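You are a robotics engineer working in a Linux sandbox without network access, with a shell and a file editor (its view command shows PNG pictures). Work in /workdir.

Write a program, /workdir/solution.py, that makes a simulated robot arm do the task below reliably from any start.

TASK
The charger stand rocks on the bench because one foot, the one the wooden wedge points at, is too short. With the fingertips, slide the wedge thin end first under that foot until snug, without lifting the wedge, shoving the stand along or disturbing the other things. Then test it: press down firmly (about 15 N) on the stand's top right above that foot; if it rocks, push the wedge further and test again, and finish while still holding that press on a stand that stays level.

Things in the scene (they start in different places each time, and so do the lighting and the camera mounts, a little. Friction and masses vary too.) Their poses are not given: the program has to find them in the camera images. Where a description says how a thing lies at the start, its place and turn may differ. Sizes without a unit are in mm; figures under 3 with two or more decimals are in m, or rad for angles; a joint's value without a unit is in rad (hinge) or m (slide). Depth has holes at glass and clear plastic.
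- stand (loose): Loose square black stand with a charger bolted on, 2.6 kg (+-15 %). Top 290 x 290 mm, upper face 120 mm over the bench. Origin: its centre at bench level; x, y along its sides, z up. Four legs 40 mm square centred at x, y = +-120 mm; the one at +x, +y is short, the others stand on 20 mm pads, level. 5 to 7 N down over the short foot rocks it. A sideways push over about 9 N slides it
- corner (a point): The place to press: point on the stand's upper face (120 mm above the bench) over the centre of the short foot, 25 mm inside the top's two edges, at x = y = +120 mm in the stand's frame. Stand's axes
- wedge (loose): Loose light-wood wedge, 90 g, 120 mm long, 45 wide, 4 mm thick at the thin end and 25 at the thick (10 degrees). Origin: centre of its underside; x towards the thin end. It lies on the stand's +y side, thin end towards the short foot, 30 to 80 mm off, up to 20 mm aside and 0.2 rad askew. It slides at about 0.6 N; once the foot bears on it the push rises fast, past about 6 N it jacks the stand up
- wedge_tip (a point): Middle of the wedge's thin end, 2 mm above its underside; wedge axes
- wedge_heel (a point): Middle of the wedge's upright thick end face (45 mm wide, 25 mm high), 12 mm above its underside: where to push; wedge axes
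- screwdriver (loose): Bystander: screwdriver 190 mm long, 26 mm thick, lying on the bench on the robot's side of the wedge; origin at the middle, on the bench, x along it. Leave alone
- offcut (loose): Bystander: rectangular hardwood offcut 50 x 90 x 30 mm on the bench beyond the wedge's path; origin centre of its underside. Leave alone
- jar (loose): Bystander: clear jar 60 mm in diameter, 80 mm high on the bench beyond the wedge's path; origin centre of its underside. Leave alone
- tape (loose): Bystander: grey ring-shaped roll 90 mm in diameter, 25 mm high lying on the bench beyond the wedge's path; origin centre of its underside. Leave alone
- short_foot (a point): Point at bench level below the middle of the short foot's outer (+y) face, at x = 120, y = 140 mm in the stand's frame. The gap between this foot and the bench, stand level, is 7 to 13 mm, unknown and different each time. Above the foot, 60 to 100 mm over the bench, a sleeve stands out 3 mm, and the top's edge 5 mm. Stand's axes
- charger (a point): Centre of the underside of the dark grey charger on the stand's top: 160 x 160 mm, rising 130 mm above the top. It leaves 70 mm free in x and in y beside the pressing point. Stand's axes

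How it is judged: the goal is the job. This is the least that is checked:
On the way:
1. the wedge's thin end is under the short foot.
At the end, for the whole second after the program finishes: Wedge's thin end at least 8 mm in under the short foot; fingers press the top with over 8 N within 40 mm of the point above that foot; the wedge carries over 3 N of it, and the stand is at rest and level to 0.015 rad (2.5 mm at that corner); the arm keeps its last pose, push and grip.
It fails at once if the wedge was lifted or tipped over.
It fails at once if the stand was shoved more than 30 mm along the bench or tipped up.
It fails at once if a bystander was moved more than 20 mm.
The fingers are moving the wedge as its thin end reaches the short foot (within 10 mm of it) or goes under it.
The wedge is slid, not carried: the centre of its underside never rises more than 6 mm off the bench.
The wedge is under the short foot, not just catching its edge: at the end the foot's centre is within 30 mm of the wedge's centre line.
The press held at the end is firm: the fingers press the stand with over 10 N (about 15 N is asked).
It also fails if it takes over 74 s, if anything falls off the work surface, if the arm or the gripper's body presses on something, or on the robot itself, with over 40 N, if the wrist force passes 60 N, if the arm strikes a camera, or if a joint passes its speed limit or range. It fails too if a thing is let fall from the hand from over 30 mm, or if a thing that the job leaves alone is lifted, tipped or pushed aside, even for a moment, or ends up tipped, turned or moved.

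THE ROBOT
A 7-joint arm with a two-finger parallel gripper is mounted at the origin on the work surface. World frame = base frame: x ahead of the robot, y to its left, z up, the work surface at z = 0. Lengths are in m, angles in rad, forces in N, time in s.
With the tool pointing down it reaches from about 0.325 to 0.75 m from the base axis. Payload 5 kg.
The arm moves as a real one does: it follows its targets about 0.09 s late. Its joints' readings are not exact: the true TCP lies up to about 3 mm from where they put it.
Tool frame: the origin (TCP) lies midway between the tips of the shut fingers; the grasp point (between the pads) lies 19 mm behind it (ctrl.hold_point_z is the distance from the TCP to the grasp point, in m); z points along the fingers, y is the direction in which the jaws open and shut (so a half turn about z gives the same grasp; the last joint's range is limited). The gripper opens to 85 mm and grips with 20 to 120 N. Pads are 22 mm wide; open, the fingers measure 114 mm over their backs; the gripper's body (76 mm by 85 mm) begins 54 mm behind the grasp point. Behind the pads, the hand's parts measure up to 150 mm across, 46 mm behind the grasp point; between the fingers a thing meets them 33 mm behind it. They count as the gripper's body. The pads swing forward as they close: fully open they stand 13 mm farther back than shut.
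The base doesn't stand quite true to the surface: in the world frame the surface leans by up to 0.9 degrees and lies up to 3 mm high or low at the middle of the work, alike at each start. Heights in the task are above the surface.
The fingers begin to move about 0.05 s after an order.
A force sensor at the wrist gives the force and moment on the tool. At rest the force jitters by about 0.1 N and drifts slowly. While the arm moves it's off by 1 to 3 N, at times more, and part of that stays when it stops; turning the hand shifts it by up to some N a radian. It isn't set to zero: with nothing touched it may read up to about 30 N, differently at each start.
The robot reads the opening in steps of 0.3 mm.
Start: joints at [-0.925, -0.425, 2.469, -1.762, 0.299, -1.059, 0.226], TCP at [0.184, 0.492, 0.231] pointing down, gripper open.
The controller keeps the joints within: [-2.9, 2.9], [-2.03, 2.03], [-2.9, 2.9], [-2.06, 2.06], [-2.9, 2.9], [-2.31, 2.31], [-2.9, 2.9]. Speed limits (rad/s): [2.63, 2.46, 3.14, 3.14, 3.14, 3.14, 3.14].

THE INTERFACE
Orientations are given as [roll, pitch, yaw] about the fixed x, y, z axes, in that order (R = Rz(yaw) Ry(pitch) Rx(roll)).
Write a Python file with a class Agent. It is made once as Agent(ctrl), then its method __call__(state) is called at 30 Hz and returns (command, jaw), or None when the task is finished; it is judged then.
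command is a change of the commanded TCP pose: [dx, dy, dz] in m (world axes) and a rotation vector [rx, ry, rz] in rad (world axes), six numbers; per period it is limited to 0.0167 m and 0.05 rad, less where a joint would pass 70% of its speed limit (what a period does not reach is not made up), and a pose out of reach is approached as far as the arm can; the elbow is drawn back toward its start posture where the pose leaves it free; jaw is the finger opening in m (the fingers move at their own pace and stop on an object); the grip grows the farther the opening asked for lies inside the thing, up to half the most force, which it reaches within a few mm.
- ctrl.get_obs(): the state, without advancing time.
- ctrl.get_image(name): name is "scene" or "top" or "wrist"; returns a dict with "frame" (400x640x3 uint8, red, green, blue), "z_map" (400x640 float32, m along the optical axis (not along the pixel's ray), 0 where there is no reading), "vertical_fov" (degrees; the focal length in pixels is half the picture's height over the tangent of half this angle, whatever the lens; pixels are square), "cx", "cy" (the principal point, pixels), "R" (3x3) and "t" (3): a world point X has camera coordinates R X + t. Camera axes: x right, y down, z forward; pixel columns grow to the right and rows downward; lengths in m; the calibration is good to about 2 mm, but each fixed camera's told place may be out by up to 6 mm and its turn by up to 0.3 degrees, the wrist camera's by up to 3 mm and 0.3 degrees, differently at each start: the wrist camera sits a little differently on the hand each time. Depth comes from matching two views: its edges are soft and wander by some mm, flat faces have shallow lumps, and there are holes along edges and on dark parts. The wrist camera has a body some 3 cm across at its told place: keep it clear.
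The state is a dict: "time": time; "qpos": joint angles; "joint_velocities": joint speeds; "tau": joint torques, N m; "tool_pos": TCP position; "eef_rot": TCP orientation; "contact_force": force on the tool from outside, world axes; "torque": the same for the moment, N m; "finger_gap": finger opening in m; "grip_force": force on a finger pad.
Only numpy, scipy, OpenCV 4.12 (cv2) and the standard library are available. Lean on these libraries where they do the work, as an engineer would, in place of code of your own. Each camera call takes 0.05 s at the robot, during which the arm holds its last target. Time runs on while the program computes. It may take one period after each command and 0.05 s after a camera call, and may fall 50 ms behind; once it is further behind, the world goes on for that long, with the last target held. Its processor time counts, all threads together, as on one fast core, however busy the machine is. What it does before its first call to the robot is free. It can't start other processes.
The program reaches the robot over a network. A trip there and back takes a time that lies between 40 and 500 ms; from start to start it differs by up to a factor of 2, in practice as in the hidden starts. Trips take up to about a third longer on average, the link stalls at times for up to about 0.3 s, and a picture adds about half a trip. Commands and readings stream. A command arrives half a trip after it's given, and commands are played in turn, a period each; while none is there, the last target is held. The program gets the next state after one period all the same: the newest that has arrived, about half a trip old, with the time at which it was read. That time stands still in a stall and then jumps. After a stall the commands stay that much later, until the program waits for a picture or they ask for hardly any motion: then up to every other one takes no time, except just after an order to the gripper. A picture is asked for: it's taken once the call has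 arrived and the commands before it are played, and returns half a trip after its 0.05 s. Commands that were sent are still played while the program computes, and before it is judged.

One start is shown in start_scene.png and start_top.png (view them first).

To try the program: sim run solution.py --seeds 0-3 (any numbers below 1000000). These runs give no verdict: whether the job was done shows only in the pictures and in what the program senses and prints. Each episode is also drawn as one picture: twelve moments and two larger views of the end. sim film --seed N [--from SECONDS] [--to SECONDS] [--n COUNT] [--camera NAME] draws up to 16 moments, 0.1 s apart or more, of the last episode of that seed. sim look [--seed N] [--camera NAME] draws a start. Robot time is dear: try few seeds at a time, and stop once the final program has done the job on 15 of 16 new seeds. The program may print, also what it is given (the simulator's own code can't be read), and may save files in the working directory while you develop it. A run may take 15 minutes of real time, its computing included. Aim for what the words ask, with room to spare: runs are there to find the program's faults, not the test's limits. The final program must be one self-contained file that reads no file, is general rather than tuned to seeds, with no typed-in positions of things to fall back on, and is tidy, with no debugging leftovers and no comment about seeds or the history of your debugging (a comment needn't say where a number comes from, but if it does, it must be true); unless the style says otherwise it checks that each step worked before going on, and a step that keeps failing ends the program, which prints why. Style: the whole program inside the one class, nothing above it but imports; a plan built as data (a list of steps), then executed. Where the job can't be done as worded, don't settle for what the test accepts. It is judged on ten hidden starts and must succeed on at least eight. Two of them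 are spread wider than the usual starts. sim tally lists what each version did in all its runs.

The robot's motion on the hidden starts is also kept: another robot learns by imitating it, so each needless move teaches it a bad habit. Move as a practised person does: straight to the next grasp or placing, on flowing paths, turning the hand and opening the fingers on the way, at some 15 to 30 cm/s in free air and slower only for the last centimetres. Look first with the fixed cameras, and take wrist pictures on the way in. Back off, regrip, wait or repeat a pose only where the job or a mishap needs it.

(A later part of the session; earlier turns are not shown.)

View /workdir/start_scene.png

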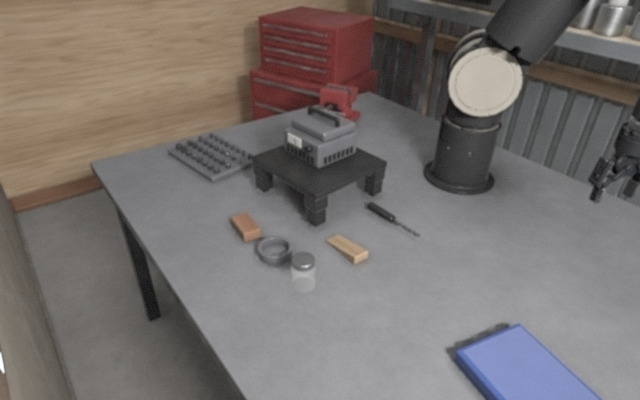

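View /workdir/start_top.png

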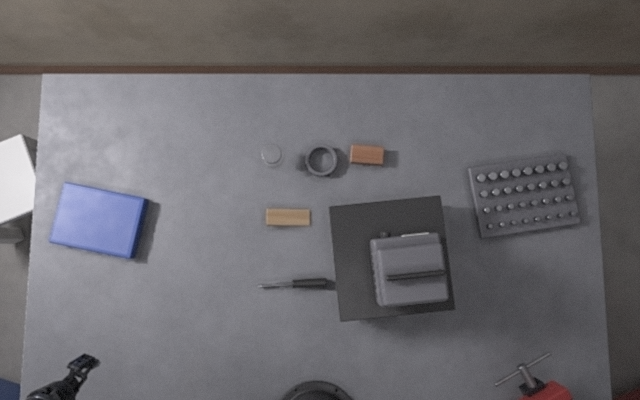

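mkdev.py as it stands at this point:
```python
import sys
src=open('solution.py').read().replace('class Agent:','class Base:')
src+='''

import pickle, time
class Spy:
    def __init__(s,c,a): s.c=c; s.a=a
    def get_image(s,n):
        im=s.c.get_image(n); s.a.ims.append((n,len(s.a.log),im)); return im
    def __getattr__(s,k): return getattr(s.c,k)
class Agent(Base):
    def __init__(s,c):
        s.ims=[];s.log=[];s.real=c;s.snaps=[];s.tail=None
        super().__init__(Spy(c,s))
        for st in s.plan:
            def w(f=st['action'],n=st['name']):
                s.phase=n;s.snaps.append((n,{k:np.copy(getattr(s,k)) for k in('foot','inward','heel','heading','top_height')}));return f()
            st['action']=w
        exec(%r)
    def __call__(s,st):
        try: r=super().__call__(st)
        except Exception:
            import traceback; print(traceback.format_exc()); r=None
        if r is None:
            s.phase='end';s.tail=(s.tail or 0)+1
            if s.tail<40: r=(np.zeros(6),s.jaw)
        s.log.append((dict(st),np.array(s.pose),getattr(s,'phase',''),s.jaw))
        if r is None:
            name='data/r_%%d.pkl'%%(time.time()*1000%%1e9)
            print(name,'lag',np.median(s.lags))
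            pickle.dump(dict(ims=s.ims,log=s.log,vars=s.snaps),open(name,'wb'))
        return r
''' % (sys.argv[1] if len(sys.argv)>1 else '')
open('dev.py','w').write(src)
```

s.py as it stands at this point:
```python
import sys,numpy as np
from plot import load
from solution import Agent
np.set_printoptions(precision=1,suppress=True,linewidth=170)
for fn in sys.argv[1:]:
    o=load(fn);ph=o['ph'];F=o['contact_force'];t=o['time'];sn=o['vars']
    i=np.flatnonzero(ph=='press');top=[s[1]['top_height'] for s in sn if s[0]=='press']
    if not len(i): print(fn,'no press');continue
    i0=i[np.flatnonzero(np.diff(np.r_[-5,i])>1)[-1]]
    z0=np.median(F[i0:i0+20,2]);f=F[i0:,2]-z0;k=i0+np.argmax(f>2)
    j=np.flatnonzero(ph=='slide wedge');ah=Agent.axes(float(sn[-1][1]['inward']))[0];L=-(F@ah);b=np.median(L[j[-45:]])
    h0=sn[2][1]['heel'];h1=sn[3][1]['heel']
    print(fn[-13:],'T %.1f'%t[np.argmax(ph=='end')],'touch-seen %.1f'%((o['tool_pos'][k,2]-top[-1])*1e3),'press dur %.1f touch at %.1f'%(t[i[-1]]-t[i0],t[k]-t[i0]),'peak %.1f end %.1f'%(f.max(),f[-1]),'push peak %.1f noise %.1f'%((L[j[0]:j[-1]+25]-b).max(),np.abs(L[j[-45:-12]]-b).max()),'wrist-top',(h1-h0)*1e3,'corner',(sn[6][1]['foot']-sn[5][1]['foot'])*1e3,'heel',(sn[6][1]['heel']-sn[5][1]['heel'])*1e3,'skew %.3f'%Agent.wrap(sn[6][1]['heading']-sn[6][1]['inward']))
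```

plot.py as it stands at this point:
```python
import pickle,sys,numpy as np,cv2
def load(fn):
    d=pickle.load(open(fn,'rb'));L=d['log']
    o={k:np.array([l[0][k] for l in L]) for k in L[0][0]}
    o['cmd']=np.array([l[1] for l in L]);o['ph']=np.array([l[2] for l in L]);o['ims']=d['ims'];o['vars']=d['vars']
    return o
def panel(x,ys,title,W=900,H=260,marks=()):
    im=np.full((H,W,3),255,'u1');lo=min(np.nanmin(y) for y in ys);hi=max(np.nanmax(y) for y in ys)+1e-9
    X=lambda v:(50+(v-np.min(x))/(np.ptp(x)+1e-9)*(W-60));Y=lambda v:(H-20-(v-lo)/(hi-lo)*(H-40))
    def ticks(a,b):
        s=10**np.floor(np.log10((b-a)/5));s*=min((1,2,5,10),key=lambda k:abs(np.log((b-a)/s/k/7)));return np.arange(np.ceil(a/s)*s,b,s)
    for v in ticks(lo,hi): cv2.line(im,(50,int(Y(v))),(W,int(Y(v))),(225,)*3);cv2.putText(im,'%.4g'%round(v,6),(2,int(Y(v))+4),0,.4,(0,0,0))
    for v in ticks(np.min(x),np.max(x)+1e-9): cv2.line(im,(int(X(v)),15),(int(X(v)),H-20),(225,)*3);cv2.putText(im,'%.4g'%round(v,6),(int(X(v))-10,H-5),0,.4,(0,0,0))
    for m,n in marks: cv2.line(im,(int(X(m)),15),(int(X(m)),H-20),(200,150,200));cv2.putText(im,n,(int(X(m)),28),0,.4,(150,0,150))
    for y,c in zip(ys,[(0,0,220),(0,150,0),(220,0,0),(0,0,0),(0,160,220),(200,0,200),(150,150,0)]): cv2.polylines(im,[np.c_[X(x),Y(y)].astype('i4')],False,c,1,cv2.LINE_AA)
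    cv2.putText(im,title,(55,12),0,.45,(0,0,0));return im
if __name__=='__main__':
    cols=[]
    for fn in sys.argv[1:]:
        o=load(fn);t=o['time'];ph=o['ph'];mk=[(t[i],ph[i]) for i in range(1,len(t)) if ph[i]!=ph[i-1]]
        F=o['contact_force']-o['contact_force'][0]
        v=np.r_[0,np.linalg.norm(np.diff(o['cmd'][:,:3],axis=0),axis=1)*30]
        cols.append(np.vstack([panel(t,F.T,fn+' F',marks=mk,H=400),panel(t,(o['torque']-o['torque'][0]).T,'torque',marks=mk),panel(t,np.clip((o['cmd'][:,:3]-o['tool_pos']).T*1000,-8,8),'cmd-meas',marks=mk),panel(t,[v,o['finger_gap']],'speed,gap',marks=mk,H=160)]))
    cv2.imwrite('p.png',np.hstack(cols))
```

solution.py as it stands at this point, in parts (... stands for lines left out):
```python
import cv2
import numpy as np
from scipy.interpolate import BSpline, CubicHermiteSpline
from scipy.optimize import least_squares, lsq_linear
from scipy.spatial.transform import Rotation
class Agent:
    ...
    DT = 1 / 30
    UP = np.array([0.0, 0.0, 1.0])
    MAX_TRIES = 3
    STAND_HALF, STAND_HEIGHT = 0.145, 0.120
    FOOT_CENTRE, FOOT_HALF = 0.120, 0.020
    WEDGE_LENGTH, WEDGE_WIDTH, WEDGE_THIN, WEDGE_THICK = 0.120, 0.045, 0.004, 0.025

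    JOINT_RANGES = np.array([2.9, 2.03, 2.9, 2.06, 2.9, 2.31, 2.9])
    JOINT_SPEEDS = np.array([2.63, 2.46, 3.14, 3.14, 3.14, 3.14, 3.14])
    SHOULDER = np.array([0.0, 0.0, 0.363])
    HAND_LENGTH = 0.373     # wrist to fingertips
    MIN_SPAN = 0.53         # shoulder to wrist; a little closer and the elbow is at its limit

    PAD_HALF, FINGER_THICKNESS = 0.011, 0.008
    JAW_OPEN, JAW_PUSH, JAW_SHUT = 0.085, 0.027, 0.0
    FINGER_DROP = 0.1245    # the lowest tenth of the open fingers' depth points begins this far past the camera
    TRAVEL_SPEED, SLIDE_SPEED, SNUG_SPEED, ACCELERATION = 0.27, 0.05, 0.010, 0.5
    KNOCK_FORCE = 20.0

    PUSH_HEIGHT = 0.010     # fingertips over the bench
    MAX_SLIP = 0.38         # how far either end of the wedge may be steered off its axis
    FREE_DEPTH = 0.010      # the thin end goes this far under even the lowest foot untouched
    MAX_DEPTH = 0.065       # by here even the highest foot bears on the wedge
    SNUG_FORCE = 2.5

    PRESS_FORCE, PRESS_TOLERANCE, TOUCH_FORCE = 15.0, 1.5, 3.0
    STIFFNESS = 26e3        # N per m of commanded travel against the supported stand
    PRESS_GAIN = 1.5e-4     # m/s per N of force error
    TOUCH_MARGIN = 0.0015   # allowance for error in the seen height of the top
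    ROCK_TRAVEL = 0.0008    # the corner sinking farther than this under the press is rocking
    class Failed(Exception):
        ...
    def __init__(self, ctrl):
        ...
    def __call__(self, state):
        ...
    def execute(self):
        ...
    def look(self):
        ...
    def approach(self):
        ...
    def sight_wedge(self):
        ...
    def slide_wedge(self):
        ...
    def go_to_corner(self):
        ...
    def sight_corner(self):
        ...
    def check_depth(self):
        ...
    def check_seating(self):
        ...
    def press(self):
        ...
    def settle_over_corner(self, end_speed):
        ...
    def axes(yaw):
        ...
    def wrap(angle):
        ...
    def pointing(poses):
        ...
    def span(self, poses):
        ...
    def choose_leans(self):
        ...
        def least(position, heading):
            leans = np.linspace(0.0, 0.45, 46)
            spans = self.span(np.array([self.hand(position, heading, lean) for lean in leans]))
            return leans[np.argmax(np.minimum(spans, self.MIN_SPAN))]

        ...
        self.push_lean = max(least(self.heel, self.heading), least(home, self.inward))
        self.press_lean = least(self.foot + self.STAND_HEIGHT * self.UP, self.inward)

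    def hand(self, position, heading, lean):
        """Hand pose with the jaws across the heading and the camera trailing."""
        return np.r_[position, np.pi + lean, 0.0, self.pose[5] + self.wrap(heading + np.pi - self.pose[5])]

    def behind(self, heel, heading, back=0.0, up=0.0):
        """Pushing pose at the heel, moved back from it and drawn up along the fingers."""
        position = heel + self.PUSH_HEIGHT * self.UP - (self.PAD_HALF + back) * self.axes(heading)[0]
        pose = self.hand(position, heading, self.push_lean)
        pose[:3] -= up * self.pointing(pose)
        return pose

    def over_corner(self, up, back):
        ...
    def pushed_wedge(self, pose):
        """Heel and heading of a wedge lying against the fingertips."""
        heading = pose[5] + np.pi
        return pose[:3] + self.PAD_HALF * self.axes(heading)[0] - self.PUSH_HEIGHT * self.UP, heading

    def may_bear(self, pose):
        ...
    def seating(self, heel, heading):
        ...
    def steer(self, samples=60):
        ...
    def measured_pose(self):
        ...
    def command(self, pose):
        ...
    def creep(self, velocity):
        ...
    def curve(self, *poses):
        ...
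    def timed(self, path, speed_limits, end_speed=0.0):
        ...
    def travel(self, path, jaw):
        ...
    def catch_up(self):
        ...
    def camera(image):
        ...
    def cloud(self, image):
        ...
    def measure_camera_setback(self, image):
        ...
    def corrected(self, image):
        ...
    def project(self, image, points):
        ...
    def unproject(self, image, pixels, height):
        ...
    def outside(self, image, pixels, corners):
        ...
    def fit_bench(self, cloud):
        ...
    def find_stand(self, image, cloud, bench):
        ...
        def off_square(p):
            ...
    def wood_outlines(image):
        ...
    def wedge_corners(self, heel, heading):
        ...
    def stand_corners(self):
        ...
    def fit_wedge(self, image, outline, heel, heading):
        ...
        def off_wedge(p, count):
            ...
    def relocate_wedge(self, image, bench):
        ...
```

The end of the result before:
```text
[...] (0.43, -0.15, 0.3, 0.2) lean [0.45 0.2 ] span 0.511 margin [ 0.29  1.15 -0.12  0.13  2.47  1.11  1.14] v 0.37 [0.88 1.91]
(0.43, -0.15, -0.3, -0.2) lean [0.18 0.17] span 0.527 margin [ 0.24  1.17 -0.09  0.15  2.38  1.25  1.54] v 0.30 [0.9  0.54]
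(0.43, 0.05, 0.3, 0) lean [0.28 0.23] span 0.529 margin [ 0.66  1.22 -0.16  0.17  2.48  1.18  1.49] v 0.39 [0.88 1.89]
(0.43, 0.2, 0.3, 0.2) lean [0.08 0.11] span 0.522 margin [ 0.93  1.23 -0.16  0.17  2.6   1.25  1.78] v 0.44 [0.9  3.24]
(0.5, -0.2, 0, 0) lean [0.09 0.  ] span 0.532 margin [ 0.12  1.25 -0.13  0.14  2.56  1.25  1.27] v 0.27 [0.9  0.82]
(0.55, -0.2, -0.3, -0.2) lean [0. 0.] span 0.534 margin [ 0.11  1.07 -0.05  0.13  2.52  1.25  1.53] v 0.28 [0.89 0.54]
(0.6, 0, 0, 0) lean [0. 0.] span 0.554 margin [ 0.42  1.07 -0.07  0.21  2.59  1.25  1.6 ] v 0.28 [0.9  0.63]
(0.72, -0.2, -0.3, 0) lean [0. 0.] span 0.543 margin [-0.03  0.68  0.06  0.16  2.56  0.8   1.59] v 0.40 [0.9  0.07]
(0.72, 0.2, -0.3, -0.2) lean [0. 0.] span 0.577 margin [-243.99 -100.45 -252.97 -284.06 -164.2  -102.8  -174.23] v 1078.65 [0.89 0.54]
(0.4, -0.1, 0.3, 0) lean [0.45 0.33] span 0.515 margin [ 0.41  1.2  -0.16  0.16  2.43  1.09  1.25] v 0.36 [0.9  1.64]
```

```bash
cd /workdir; python3 - <<'E'
s=open('solution.py').read()
def rep(a,b):
    global s
    assert s.count(a)==1,a
    s=s.replace(a,b)
rep("PUSH_HEIGHT = 0.010     # fingertips over the bench","PUSH_CLEARANCE = 0.008  # lower fingertip over the bench")
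rep("position = heel + self.PUSH_HEIGHT * self.UP","position = heel + self.push_height() * self.UP")
rep("- self.PUSH_HEIGHT * self.UP, heading","- self.push_height() * self.UP, heading")
rep("    def behind(self",'''    def push_height(self):
        return self.PUSH_CLEARANCE + (self.JAW_PUSH + self.FINGER_THICKNESS) / 2 * np.sin(self.push_lean)

    def behind(self''')
rep("np.linspace(0.0, 0.45, 46)","np.arange(0.0, self.MAX_LEAN, 0.01)")
rep("    PAD_HALF, FINGER","    MAX_LEAN = 0.4          # any more and the upper fingertip would pass over the heel\n\n    PAD_HALF, FINGER")
s=s.replace("its limit\n\n    MAX_LEAN","its limit\n    MAX_LEAN")
open('solution.py','w').write(s)
E
python3 mkdev.py; sim run dev.py --seeds 103; sed -i 's/sn\[6\]/sn[6]/' s.py; python3 s.py data/r_*; sed -i "s/o\['cmd'\]\[:,:3\]-/o['cmd'][:,:3]-/" plot.py; python3 plot.py data/r_*;python3 - <<'E'
from plot import *
from solution import Agent
import glob
np.set_printoptions(precision=3,suppress=True,linewidth=170)
o=load(glob.glob('data/r_*')[0]);a=Agent(None)
for i in range(0,len(o['time']),12): print(round(o['time'][i],2),o['ph'][i][:5],o['cmd'][i],a.span(np.r_[o['tool_pos'][i],o['eef_rot'][i]]).round(3),o['qpos'][i])
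E
```

View /workdir/p.png

```text
seed 103: ran (18.42 s)
  peaks (forces smoothed over 0.04 s; joint_speed as a share of its limit): {'wrist_N': 24.07, 'joint_speed': 0.3}
  printed:
    The wedge is 49 mm under the foot and -6 mm off its centre; the corner stands -0.0 mm over level.
    Holding 15.6 N; the corner gave 0.18 mm.
    data/r_215582697.pkl lag 8.0
seed 103 drawn, picture: /workdir/pics/film_25_103.png
1 run
215582697.pkl T 15.6 touch-seen -0.3 press dur 4.3 touch at 2.9 peak 24.1 end 17.0 push peak 5.2 noise 0.4 wrist-top [ -0.3 -11.4   0.8] corner [-3.3 -5.2 -1.9] heel [ 0.6 -1.3 -1.4] skew 0.017
0.0 appro [0.184 0.491 0.231 3.141 0.001 1.213] 0.578 [-0.925 -0.425  2.47  -1.763  0.299 -1.059  0.226]
0.62 appro [0.218 0.461 0.221 3.163 0.001 1.27 ] 0.576 [-0.929 -0.424  2.471 -1.767  0.299 -1.055  0.214]
1.02 appro [0.288 0.388 0.2   3.212 0.    1.398] 0.556 [-1.052 -0.375  2.509 -1.846  0.297 -1.002  0.028]
1.43 appro [0.352 0.306 0.177 3.262 0.    1.529] 0.535 [-1.334 -0.361  2.596 -1.904  0.329 -0.96  -0.334]
1.82 appro [0.407 0.217 0.155 3.312 0.    1.659] 0.534 [-1.637 -0.418  2.682 -1.888  0.365 -0.967 -0.705]
2.24 appro [0.449 0.13  0.135 3.357 0.    1.777] 0.548 [-1.939 -0.517  2.75  -1.819  0.371 -1.01  -1.071]
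2.62 appro [0.462 0.1   0.129 3.372 0.    1.815] 0.567 [-2.137 -0.61   2.772 -1.747  0.355 -1.051 -1.319]
3.36 slide [0.455 0.097 0.102 3.372 0.    1.811] 0.572 [-2.164 -0.635  2.76  -1.725  0.359 -1.064 -1.391]
3.78 slide [0.439 0.087 0.032 3.372 0.    1.801] 0.553 [-2.172 -0.697  2.78  -1.789  0.404 -0.944 -1.426]
4.18 slide [0.437 0.072 0.013 3.372 0.    1.8  ] 0.531 [-2.2   -0.81   2.822 -1.848  0.475 -0.79  -1.492]
4.58 slide [0.447 0.055 0.013 3.372 0.    1.784] 0.529 [-2.232 -0.825  2.826 -1.853  0.486 -0.765 -1.531]
4.97 slide [0.458 0.039 0.013 3.372 0.    1.763] 0.538 [-2.274 -0.843  2.817 -1.822  0.481 -0.784 -1.549]
5.38 slide [0.469 0.022 0.013 3.372 0.    1.741] 0.547 [-2.316 -0.857  2.808 -1.789  0.477 -0.805 -1.564]
5.61 slide [0.472 0.017 0.013 3.372 0.    1.736] 0.552 [-2.341 -0.867  2.804 -1.769  0.474 -0.817 -1.572]
6.18 slide [0.472 0.013 0.013 3.372 0.    1.736] 0.557 [-2.361 -0.874  2.801 -1.754  0.472 -0.827 -1.58 ]
6.57 slide [0.473 0.009 0.013 3.372 0.    1.736] 0.557 [-2.368 -0.874  2.8   -1.753  0.47  -0.828 -1.585]
6.96 slide [0.474 0.005 0.013 3.372 0.    1.736] 0.558 [-2.375 -0.876  2.799 -1.751  0.469 -0.828 -1.592]
7.38 slide [0.474 0.001 0.013 3.372 0.    1.736] 0.558 [-2.383 -0.877  2.798 -1.75   0.467 -0.829 -1.598]
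7.77 slide [ 0.475 -0.003  0.013  3.372  0.     1.736] 0.559 [-2.39  -0.878  2.797 -1.748  0.466 -0.83  -1.604]
8.16 slide [ 0.476 -0.007  0.013  3.372  0.     1.736] 0.559 [-2.397 -0.879  2.797 -1.746  0.464 -0.831 -1.61 ]
8.55 slide [ 0.476 -0.011  0.013  3.372  0.     1.736] 0.56 [-2.404 -0.88   2.796 -1.745  0.462 -0.832 -1.616]
8.96 slide [ 0.477 -0.015  0.013  3.372  0.     1.736] 0.56 [-2.412 -0.881  2.795 -1.743  0.461 -0.833 -1.622]
9.37 slide [ 0.478 -0.019  0.013  3.372  0.     1.736] 0.561 [-2.419 -0.882  2.795 -1.741  0.459 -0.834 -1.628]
9.77 slide [ 0.478 -0.022  0.013  3.372  0.     1.736] 0.562 [-2.426 -0.884  2.794 -1.738  0.458 -0.835 -1.634]
10.18 go to [ 0.484 -0.012  0.048  3.367  0.     1.735] 0.563 [-2.434 -0.885  2.793 -1.736  0.456 -0.836 -1.641]
10.58 go to [ 0.498 -0.039  0.142  3.301  0.     1.731] 0.568 [-2.4   -0.838  2.761 -1.725  0.442 -0.9   -1.616]
10.98 go to [ 0.492 -0.104  0.148  3.175  0.     1.723] 0.579 [-2.37  -0.656  2.655 -1.714  0.375 -1.033 -1.611]
11.83 press [ 0.492 -0.113  0.139  3.172  0.     1.723] 0.537 [-2.441 -0.54   2.619 -1.889  0.356 -0.838 -1.736]
12.21 press [ 0.491 -0.124  0.126  3.172  0.     1.723] 0.536 [-2.454 -0.545  2.621 -1.89   0.362 -0.829 -1.751]
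12.62 press [ 0.49  -0.126  0.121  3.172  0.     1.723] 0.534 [-2.492 -0.578  2.638 -1.893  0.379 -0.8   -1.783]
13.02 press [ 0.49  -0.126  0.12   3.172  0.     1.723] 0.533 [-2.492 -0.584  2.639 -1.893  0.387 -0.793 -1.791]
13.42 press [ 0.49  -0.126  0.119  3.172  0.     1.723] 0.533 [-2.492 -0.588  2.636 -1.894  0.391 -0.791 -1.796]
13.82 press [ 0.49  -0.126  0.118  3.172  0.     1.723] 0.533 [-2.49  -0.591  2.633 -1.894  0.396 -0.789 -1.8  ]
14.22 press [ 0.49  -0.126  0.118  3.172  0.     1.723] 0.533 [-2.489 -0.594  2.631 -1.894  0.4   -0.788 -1.804]
14.63 press [ 0.49  -0.126  0.118  3.172  0.     1.723] 0.532 [-2.488 -0.595  2.629 -1.894  0.403 -0.787 -1.807]
15.02 press [ 0.49  -0.126  0.118  3.172  0.     1.723] 0.532 [-2.487 -0.596  2.626 -1.894  0.405 -0.787 -1.809]
15.43 press [ 0.49  -0.126  0.118  3.172  0.     1.723] 0.532 [-2.486 -0.597  2.624 -1.894  0.407 -0.788 -1.811]
15.83 end [ 0.49  -0.126  0.118  3.172  0.     1.723] 0.532 [-2.485 -0.597  2.622 -1.894  0.409 -0.788 -1.813]
16.22 end [ 0.49  -0.126  0.118  3.172  0.     1.723] 0.532 [-2.484 -0.598  2.621 -1.894  0.41  -0.788 -1.814]
16.63 end [ 0.49  -0.126  0.118  3.172  0.     1.723] 0.532 [-2.483 -0.598  2.619 -1.894  0.411 -0.788 -1.816]
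```

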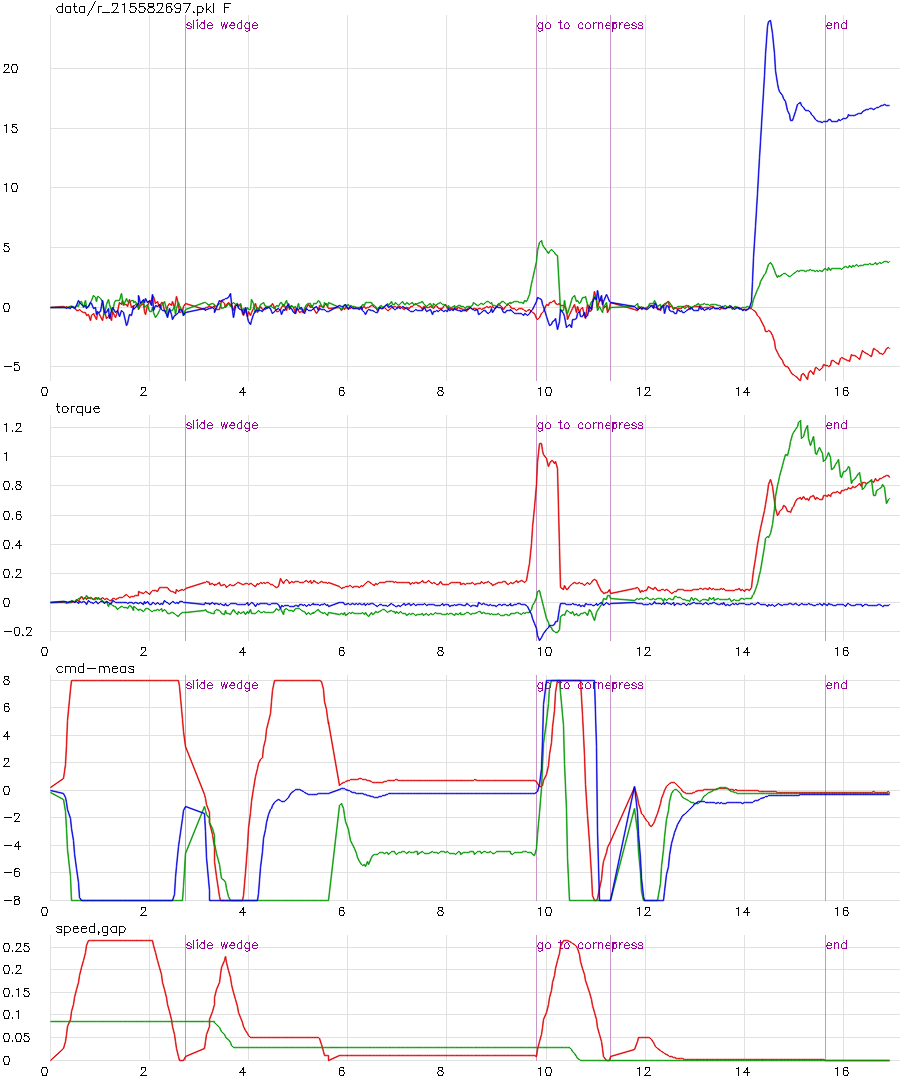

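```bash
cd /workdir; mv data/r_* old/; sed -i 's/MIN_SPAN = 0.53 /MIN_SPAN = 0.52 /' solution.py; time sim look --seed 200 --camera top; ls -t pics . | head -30
```

```text
picture: /workdir/pics/look_1.png
pics:
look_1.png
film_25_103.png
film_24_103.png
film_23_103.png
film_23_102.png
film_23_101.png
film_23_100.png
film_19_7.png
film_18_9.png
film_18_8.png
film_18_7.png
film_18_6.png
film_14_6.png
film_13_2.png
film_12_5.png
film_12_4.png
film_12_3.png
film_12_2.png
film_8_1.png
film_8_0.png

.:
pics
solution.py
data
old
p.png
plot.py
s.py

real	0m1.694s
user	0m0.024s
sys	0m0.012s
```

```bash
cd /workdir; mkdir -p looks; for n in $(seq 200 259); do f=$(sim look --seed $n --camera top | awk '{print $2}'); mv $f looks/$n.png; done; python3 - <<'E'
import cv2,glob,pickle,numpy as np
from solution import Agent
a=Agent(None);G=[pickle.load(open(f,'rb'))['top'] for f in glob.glob('data/g_*')];im=dict(G[0],R=np.mean([g['R'] for g in G],0),t=np.mean([g['t'] for g in G],0))
rows=[]
for f in sorted(glob.glob('looks/*')):
    im['frame']=cv2.imread(f)[...,::-1].copy();c=[]
    for o in a.wood_outlines(im):
        m,s,an=cv2.minAreaRect(a.unproject(im,o,.012)[:,:2].astype('f4'))
        if .105<max(s)<.135 and .035<min(s)<.06:c.append((int(f[6:9]),*m,np.hypot(*m),(np.radians(an)+(np.pi/2 if s[1]>s[0] else 0))%np.pi-np.pi/2))
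    if len(c)!=1:print('??',f,c)
    rows+=c[:1]
R=np.array(rows);np.set_printoptions(precision=2,suppress=True);print(R[np.argsort(R[:,3])][np.r_[:8,-6:0]]);print(R.min(0),R.max(0));print(R[np.argsort(R[:,2])][[0,1,-2,-1]]);print(R[np.argsort(R[:,4])][[0,1,-2,-1]])
E
```

```text
?? looks/200.png [(200, 0.1088041439652443, -0.8237832188606262, np.float64(0.8309375027162897), np.float64(0.35118549359997364)), (200, 0.6453824639320374, 0.12908557057380676, np.float64(0.6581653358247855), np.float64(-0.24521521790095346))]
?? looks/207.png [(207, 0.10615364462137222, -0.8210338950157166, np.float64(0.8278678958813895), np.float64(0.35645349255225933)), (207, 0.6389864683151245, 0.24935579299926758, np.float64(0.6859169178494792), np.float64(0.1263391803356253)), (207, 1.159519910812378, 0.6153291463851929, np.float64(1.312675276662692), np.float64(-0.429229396055232))]
?? looks/215.png [(215, 0.5305403470993042, 0.11635530740022659, np.float64(0.5431497191939358), np.float64(0.2802474708547782)), (215, 1.1736692190170288, 0.5625945329666138, np.float64(1.3015421791828203), np.float64(-0.45449314084113235))]
?? looks/220.png [(220, 0.09764708578586578, -0.6288806200027466, np.float64(0.636416363379754), np.float64(0.5138372249387224)), (220, 0.6132756471633911, 0.03422020003199577, np.float64(0.6142296325429977), np.float64(0.3112759940048051))]
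?? looks/240.png [(240, 0.08245688676834106, -0.8187152743339539, np.float64(0.8228571191909616), np.float64(0.3080237416816003)), (240, 0.49767962098121643, 0.09535053372383118, np.float64(0.5067314174406662), np.float64(0.15751525925479948))]
?? looks/246.png [(246, 0.08505967259407043, -0.617815375328064, np.float64(0.6236433162421987), np.float64(0.0022948407098348778)), (246, 0.530139148235321, 0.21236395835876465, np.float64(0.571091907928553), np.float64(-0.04644060256296534))]
?? looks/252.png [(252, 0.07167252898216248, -0.818244993686676, np.float64(0.821378001351392), np.float64(0.3077760677002228)), (252, 0.08504239469766617, -0.6096401810646057, np.float64(0.6155431416760314), np.float64(0.002294818343442806)), (252, 0.6398531198501587, 0.1623803973197937, np.float64(0.6601359014746249), np.float64(-0.12421915430511099))]
?? looks/254.png [(254, 0.0795617625117302, -0.6465586423873901, np.float64(0.6514354550527611), np.float64(0.4621720662387534)), (254, 0.6953092813491821, 0.06099716201424599, np.float64(0.6979796920427616), np.float64(0.000467007110879436))]
?? looks/257.png [(257, 0.07688617706298828, -0.8168474435806274, np.float64(0.8204579393896847), np.float64(0.3372421142387003)), (257, 0.6250088214874268, 0.21610920131206512, np.float64(0.6613162736760988), np.float64(0.3266649372057735))]
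[[244.     0.48   0.02   0.48   0.17]
 [202.     0.48   0.1    0.49   0.  ]
 [212.     0.49   0.08   0.5    0.  ]
 [222.     0.5    0.04   0.5    0.17]
 [237.     0.53   0.01   0.53   0.01]
 [215.     0.53   0.12   0.54   0.28]
 [234.     0.55   0.02   0.55  -0.07]
 [242.     0.55   0.05   0.55  -0.03]
 [208.     0.66   0.3    0.73  -0.08]
 [257.     0.08  -0.82   0.82   0.34]
 [252.     0.07  -0.82   0.82   0.31]
 [240.     0.08  -0.82   0.82   0.31]
 [207.     0.11  -0.82   0.83   0.36]
 [200.     0.11  -0.82   0.83   0.35]]
[200.     0.07  -0.82   0.48  -0.27] [259.     0.69   0.3    0.83   0.51]
[[200.     0.11  -0.82   0.83   0.35]
 [207.     0.11  -0.82   0.83   0.36]
 [230.     0.54   0.28   0.61   0.13]
 [208.     0.66   0.3    0.73  -0.08]]
[[249.     0.61   0.06   0.61  -0.27]
 [209.     0.63   0.21   0.67  -0.26]
 [254.     0.08  -0.65   0.65   0.46]
 [220.     0.1   -0.63   0.64   0.51]]
```

```bash
cd /workdir; python3 mkdev.py "type(s).MIN_SPAN=0.47"; sim run dev.py --seeds 103; python3 s.py data/r_*; mv data/r_* old/; sed -n '/# Geometry/,/# Vision/p' solution.py
```

```text
seed 103: ran (21.73 s)
  peaks (forces smoothed over 0.04 s; joint_speed as a share of its limit): {'wrist_N': 25.6, 'joint_speed': 0.77}
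  printed:
    The wedge is 48 mm under the foot and -5 mm off its centre; the corner stands -0.0 mm over level.
    Holding 16.2 N; the corner gave 0.15 mm.
    data/r_215762275.pkl lag 9.0
seed 103 drawn, picture: /workdir/pics/film_26_103.png
1 run
215762275.pkl T 18.9 touch-seen 0.3 press dur 3.6 touch at 2.2 peak 25.6 end 16.6 push peak 5.3 noise 0.4 wrist-top [ -0.4 -11.9   0. ] corner [-3.4 -3.5 -1.8] heel [ 0.6 -1.  -1.2] skew 0.010
    # Geometry

    @staticmethod
    def axes(yaw):
        """Unit vectors ahead and to the left for a heading."""
        return np.array([np.cos(yaw), np.sin(yaw), 0.0]), np.array([-np.sin(yaw), np.cos(yaw), 0.0])

    @staticmethod
    def wrap(angle):
        return (angle + np.pi) % (2 * np.pi) - np.pi

    @staticmethod
    def pointing(poses):
        """Direction of the fingers at one pose or many."""
        return Rotation.from_euler("xyz", poses[..., 3:]).as_matrix()[..., 2]

    def span(self, poses):
        """Distance from shoulder to wrist at one pose or many."""
        return np.linalg.norm(poses[..., :3] - self.HAND_LENGTH * self.pointing(poses) - self.SHOULDER, axis=-1)

    def choose_leans(self):
        """The least leans that keep the wrist far enough out for the push and for the press."""
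        def least(position, heading):
            leans = np.arange(0.0, self.MAX_LEAN, 0.01)
            spans = self.span(np.array([self.hand(position, heading, lean) for lean in leans]))
            return leans[np.argmax(np.minimum(spans, self.MIN_SPAN))]

        home = self.foot - self.WEDGE_LENGTH * self.axes(self.inward)[0]
        self.push_lean = max(least(self.heel, self.heading), least(home, self.inward))
        self.press_lean = least(self.foot + self.STAND_HEIGHT * self.UP, self.inward)

    def hand(self, position, heading, lean):
        """Hand pose with the jaws across the heading and the camera trailing."""
        return np.r_[position, np.pi + lean, 0.0, self.pose[5] + self.wrap(heading + np.pi - self.pose[5])]

    def push_height(self):
        return self.PUSH_CLEARANCE + (self.JAW_PUSH + self.FINGER_THICKNESS) / 2 * np.sin(self.push_lean)

    def behind(self, heel, heading, back=0.0, up=0.0):
        """Pushing pose at the heel, moved back from it and drawn up along the fingers."""
        position = heel + self.push_height() * self.UP - (self.PAD_HALF + back) * self.axes(heading)[0]
        pose = self.hand(position, heading, self.push_lean)
        pose[:3] -= up * self.pointing(pose)
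        return pose

    def over_corner(self, up, back):
        offset = (self.STAND_HEIGHT + up) * self.UP - back * self.axes(self.inward)[0]
        return self.hand(self.foot + offset, self.inward, self.press_lean)

    def pushed_wedge(self, pose):
        """Heel and heading of a wedge lying against the fingertips."""
        heading = pose[5] + np.pi
        return pose[:3] + self.PAD_HALF * self.axes(heading)[0] - self.push_height() * self.UP, heading

    def may_bear(self, pose):
        """Whether a hand at this pose has the wedge so far in that the foot could bear on it."""
        heel, heading = self.pushed_wedge(pose)
        return heel[2] < self.heel[2] + 0.003 and self.seating(heel, heading)[0] > self.FREE_DEPTH

    def seating(self, heel, heading):
        """How far the thin end is under the foot, and how far the foot is left of the wedge's centre line."""
        ahead, left = self.axes(heading)
        return self.WEDGE_LENGTH + self.FOOT_HALF - (self.foot - heel) @ ahead, (self.foot - heel) @ left

    def steer(self, samples=60):
        """Wedge poses along an arc that centres it on the foot and squares it to the stand.

        Each end of the wedge moves at a constant, limited slip angle to the wedge's axis. The arc ends
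        before the foot can bear, unless the wedge lies too far aside for that.
        """
        depth, aside = self.seating(self.heel, self.heading)
        if depth >= self.FREE_DEPTH:
            return []
        wanted = np.array([aside, self.wrap(self.inward - self.heading), 0, 0])
        weights = np.array([1.0, 0.04, 0.002, 0.002])
        for end_depth in self.FREE_DEPTH + np.linspace(0, 0.025, 6):
            run = end_depth - depth
            turn = run / self.WEDGE_LENGTH
            lever = self.WEDGE_LENGTH + self.FOOT_HALF - end_depth + run / 2
            effects = np.array([[turn * lever, run - turn * lever], [turn, -turn], [1, 0], [0, 1]])
            fit = lsq_linear(effects * weights[:, None], wanted * weights, bounds=(-self.MAX_SLIP, self.MAX_SLIP))
            if np.linalg.norm(fit.fun) < 0.003:
                break
        tip_slip, heel_slip = fit.x
        headings = self.heading + np.linspace(0, (tip_slip - heel_slip) * turn, samples + 1)
        stride = run / samples / np.cos(heel_slip)
        moves = [np.zeros(3)] + [stride * self.axes(heading + heel_slip)[0] for heading in headings[1:]]
        return list(zip(self.heel + np.cumsum(moves, axis=0), headings))

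    # Motion

    def measured_pose(self):
        roll, pitch, yaw = self.state["eef_rot"]
        return np.r_[self.state["tool_pos"], roll % (2 * np.pi), pitch, yaw]

    def command(self, pose):
        """The command that takes the hand from its last commanded pose to this one."""
        turn = Rotation.from_euler("xyz", pose[3:]) * Rotation.from_euler("xyz", self.pose[3:]).inv()
        step = np.r_[pose[:3] - self.pose[:3], turn.as_rotvec()]
        self.pose = pose
        self.sent.append(pose[:3])
        return step, self.jaw

    def creep(self, velocity):
        """One period of motion by feel, which pauses while the readings are stalled."""
        return self.command(self.pose + np.r_[velocity, np.zeros(3)] * (self.DT if self.stale < 2 else 0.0))

    def curve(self, *poses):
        """Smooth path from the present pose to the last one given, drawn toward those between."""
        poses = np.array([self.pose, *poses])
        degree = min(3, len(poses) - 1)
        knots = np.r_[np.zeros(degree), np.linspace(0, 1, len(poses) - degree + 1), np.ones(degree)]
        return BSpline(knots, poses, degree)(np.linspace(0, 1, 150))

    def timed(self, path, speed_limits, end_speed=0.0):
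        """One pose per period along the path, from rest, within the speed and acceleration limits."""
        lengths = np.linalg.norm(np.diff(path, axis=0) * [1, 1, 1, 0.2, 0.2, 0.1], axis=1) + 1e-9
        distance = np.r_[0.0, np.cumsum(lengths)]
        squared = np.broadcast_to(speed_limits, len(path)) ** 2
        squared[0], squared[-1] = 0.0, end_speed ** 2
        ramp = 2 * self.ACCELERATION * distance
        speeds = np.sqrt(np.minimum(np.minimum.accumulate(squared - ramp) + ramp,
                                    np.minimum.accumulate((squared + ramp)[::-1])[::-1] - ramp))
        times = np.r_[0.0, np.cumsum(2 * lengths / (speeds[1:] + speeds[:-1]))]
        ticks = np.linspace(0, times[-1], int(np.ceil(times[-1] / self.DT)) + 1)[1:]
        covered = CubicHermiteSpline(times, distance, speeds)(ticks)
        return np.column_stack([np.interp(covered, distance, column) for column in path.T])

    def travel(self, path, jaw):
        """Follows a path through free air, setting the jaws and timing the link's delay on the way."""
        idle = self.state["contact_force"]
        poses = self.timed(path, self.TRAVEL_SPEED)
        for pose in [*poses, *[poses[-1]] * 3]:     # the last three let the arm catch up
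            if np.linalg.norm(pose[:3] - path[0, :3]) > 0.025:
                self.jaw = jaw
            yield self.command(pose)
            if np.linalg.norm(self.state["contact_force"] - idle) > self.KNOCK_FORCE:
                raise self.Failed("the hand ran into something")
            recent = np.array(self.sent[:-45:-1])
            lag = np.argmin(np.linalg.norm(recent - self.state["tool_pos"], axis=1))
            if lag > 0 and np.linalg.norm(recent[lag] - recent[lag - 1]) > self.TRAVEL_SPEED * self.DT / 2:
                self.lags.append(lag)
        if self.strained:
            yield from self.catch_up()

    def catch_up(self):
        """Lets the arm come to rest, then makes up whatever motion the controller dropped."""
        target = self.pose
        for _ in range(self.MAX_TRIES):
            for _ in range(round(1.2 / self.DT)):
                yield self.command(self.pose)
            self.pose, self.strained = self.measured_pose(), False
            if np.all(np.abs(self.pose - target) < [0.002] * 3 + [0.01] * 3):
                return
            for pose in self.timed(self.curve(target), self.SLIDE_SPEED):
                yield self.command(pose)
        raise self.Failed("the arm does not reach the pose")

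    # Vision
```

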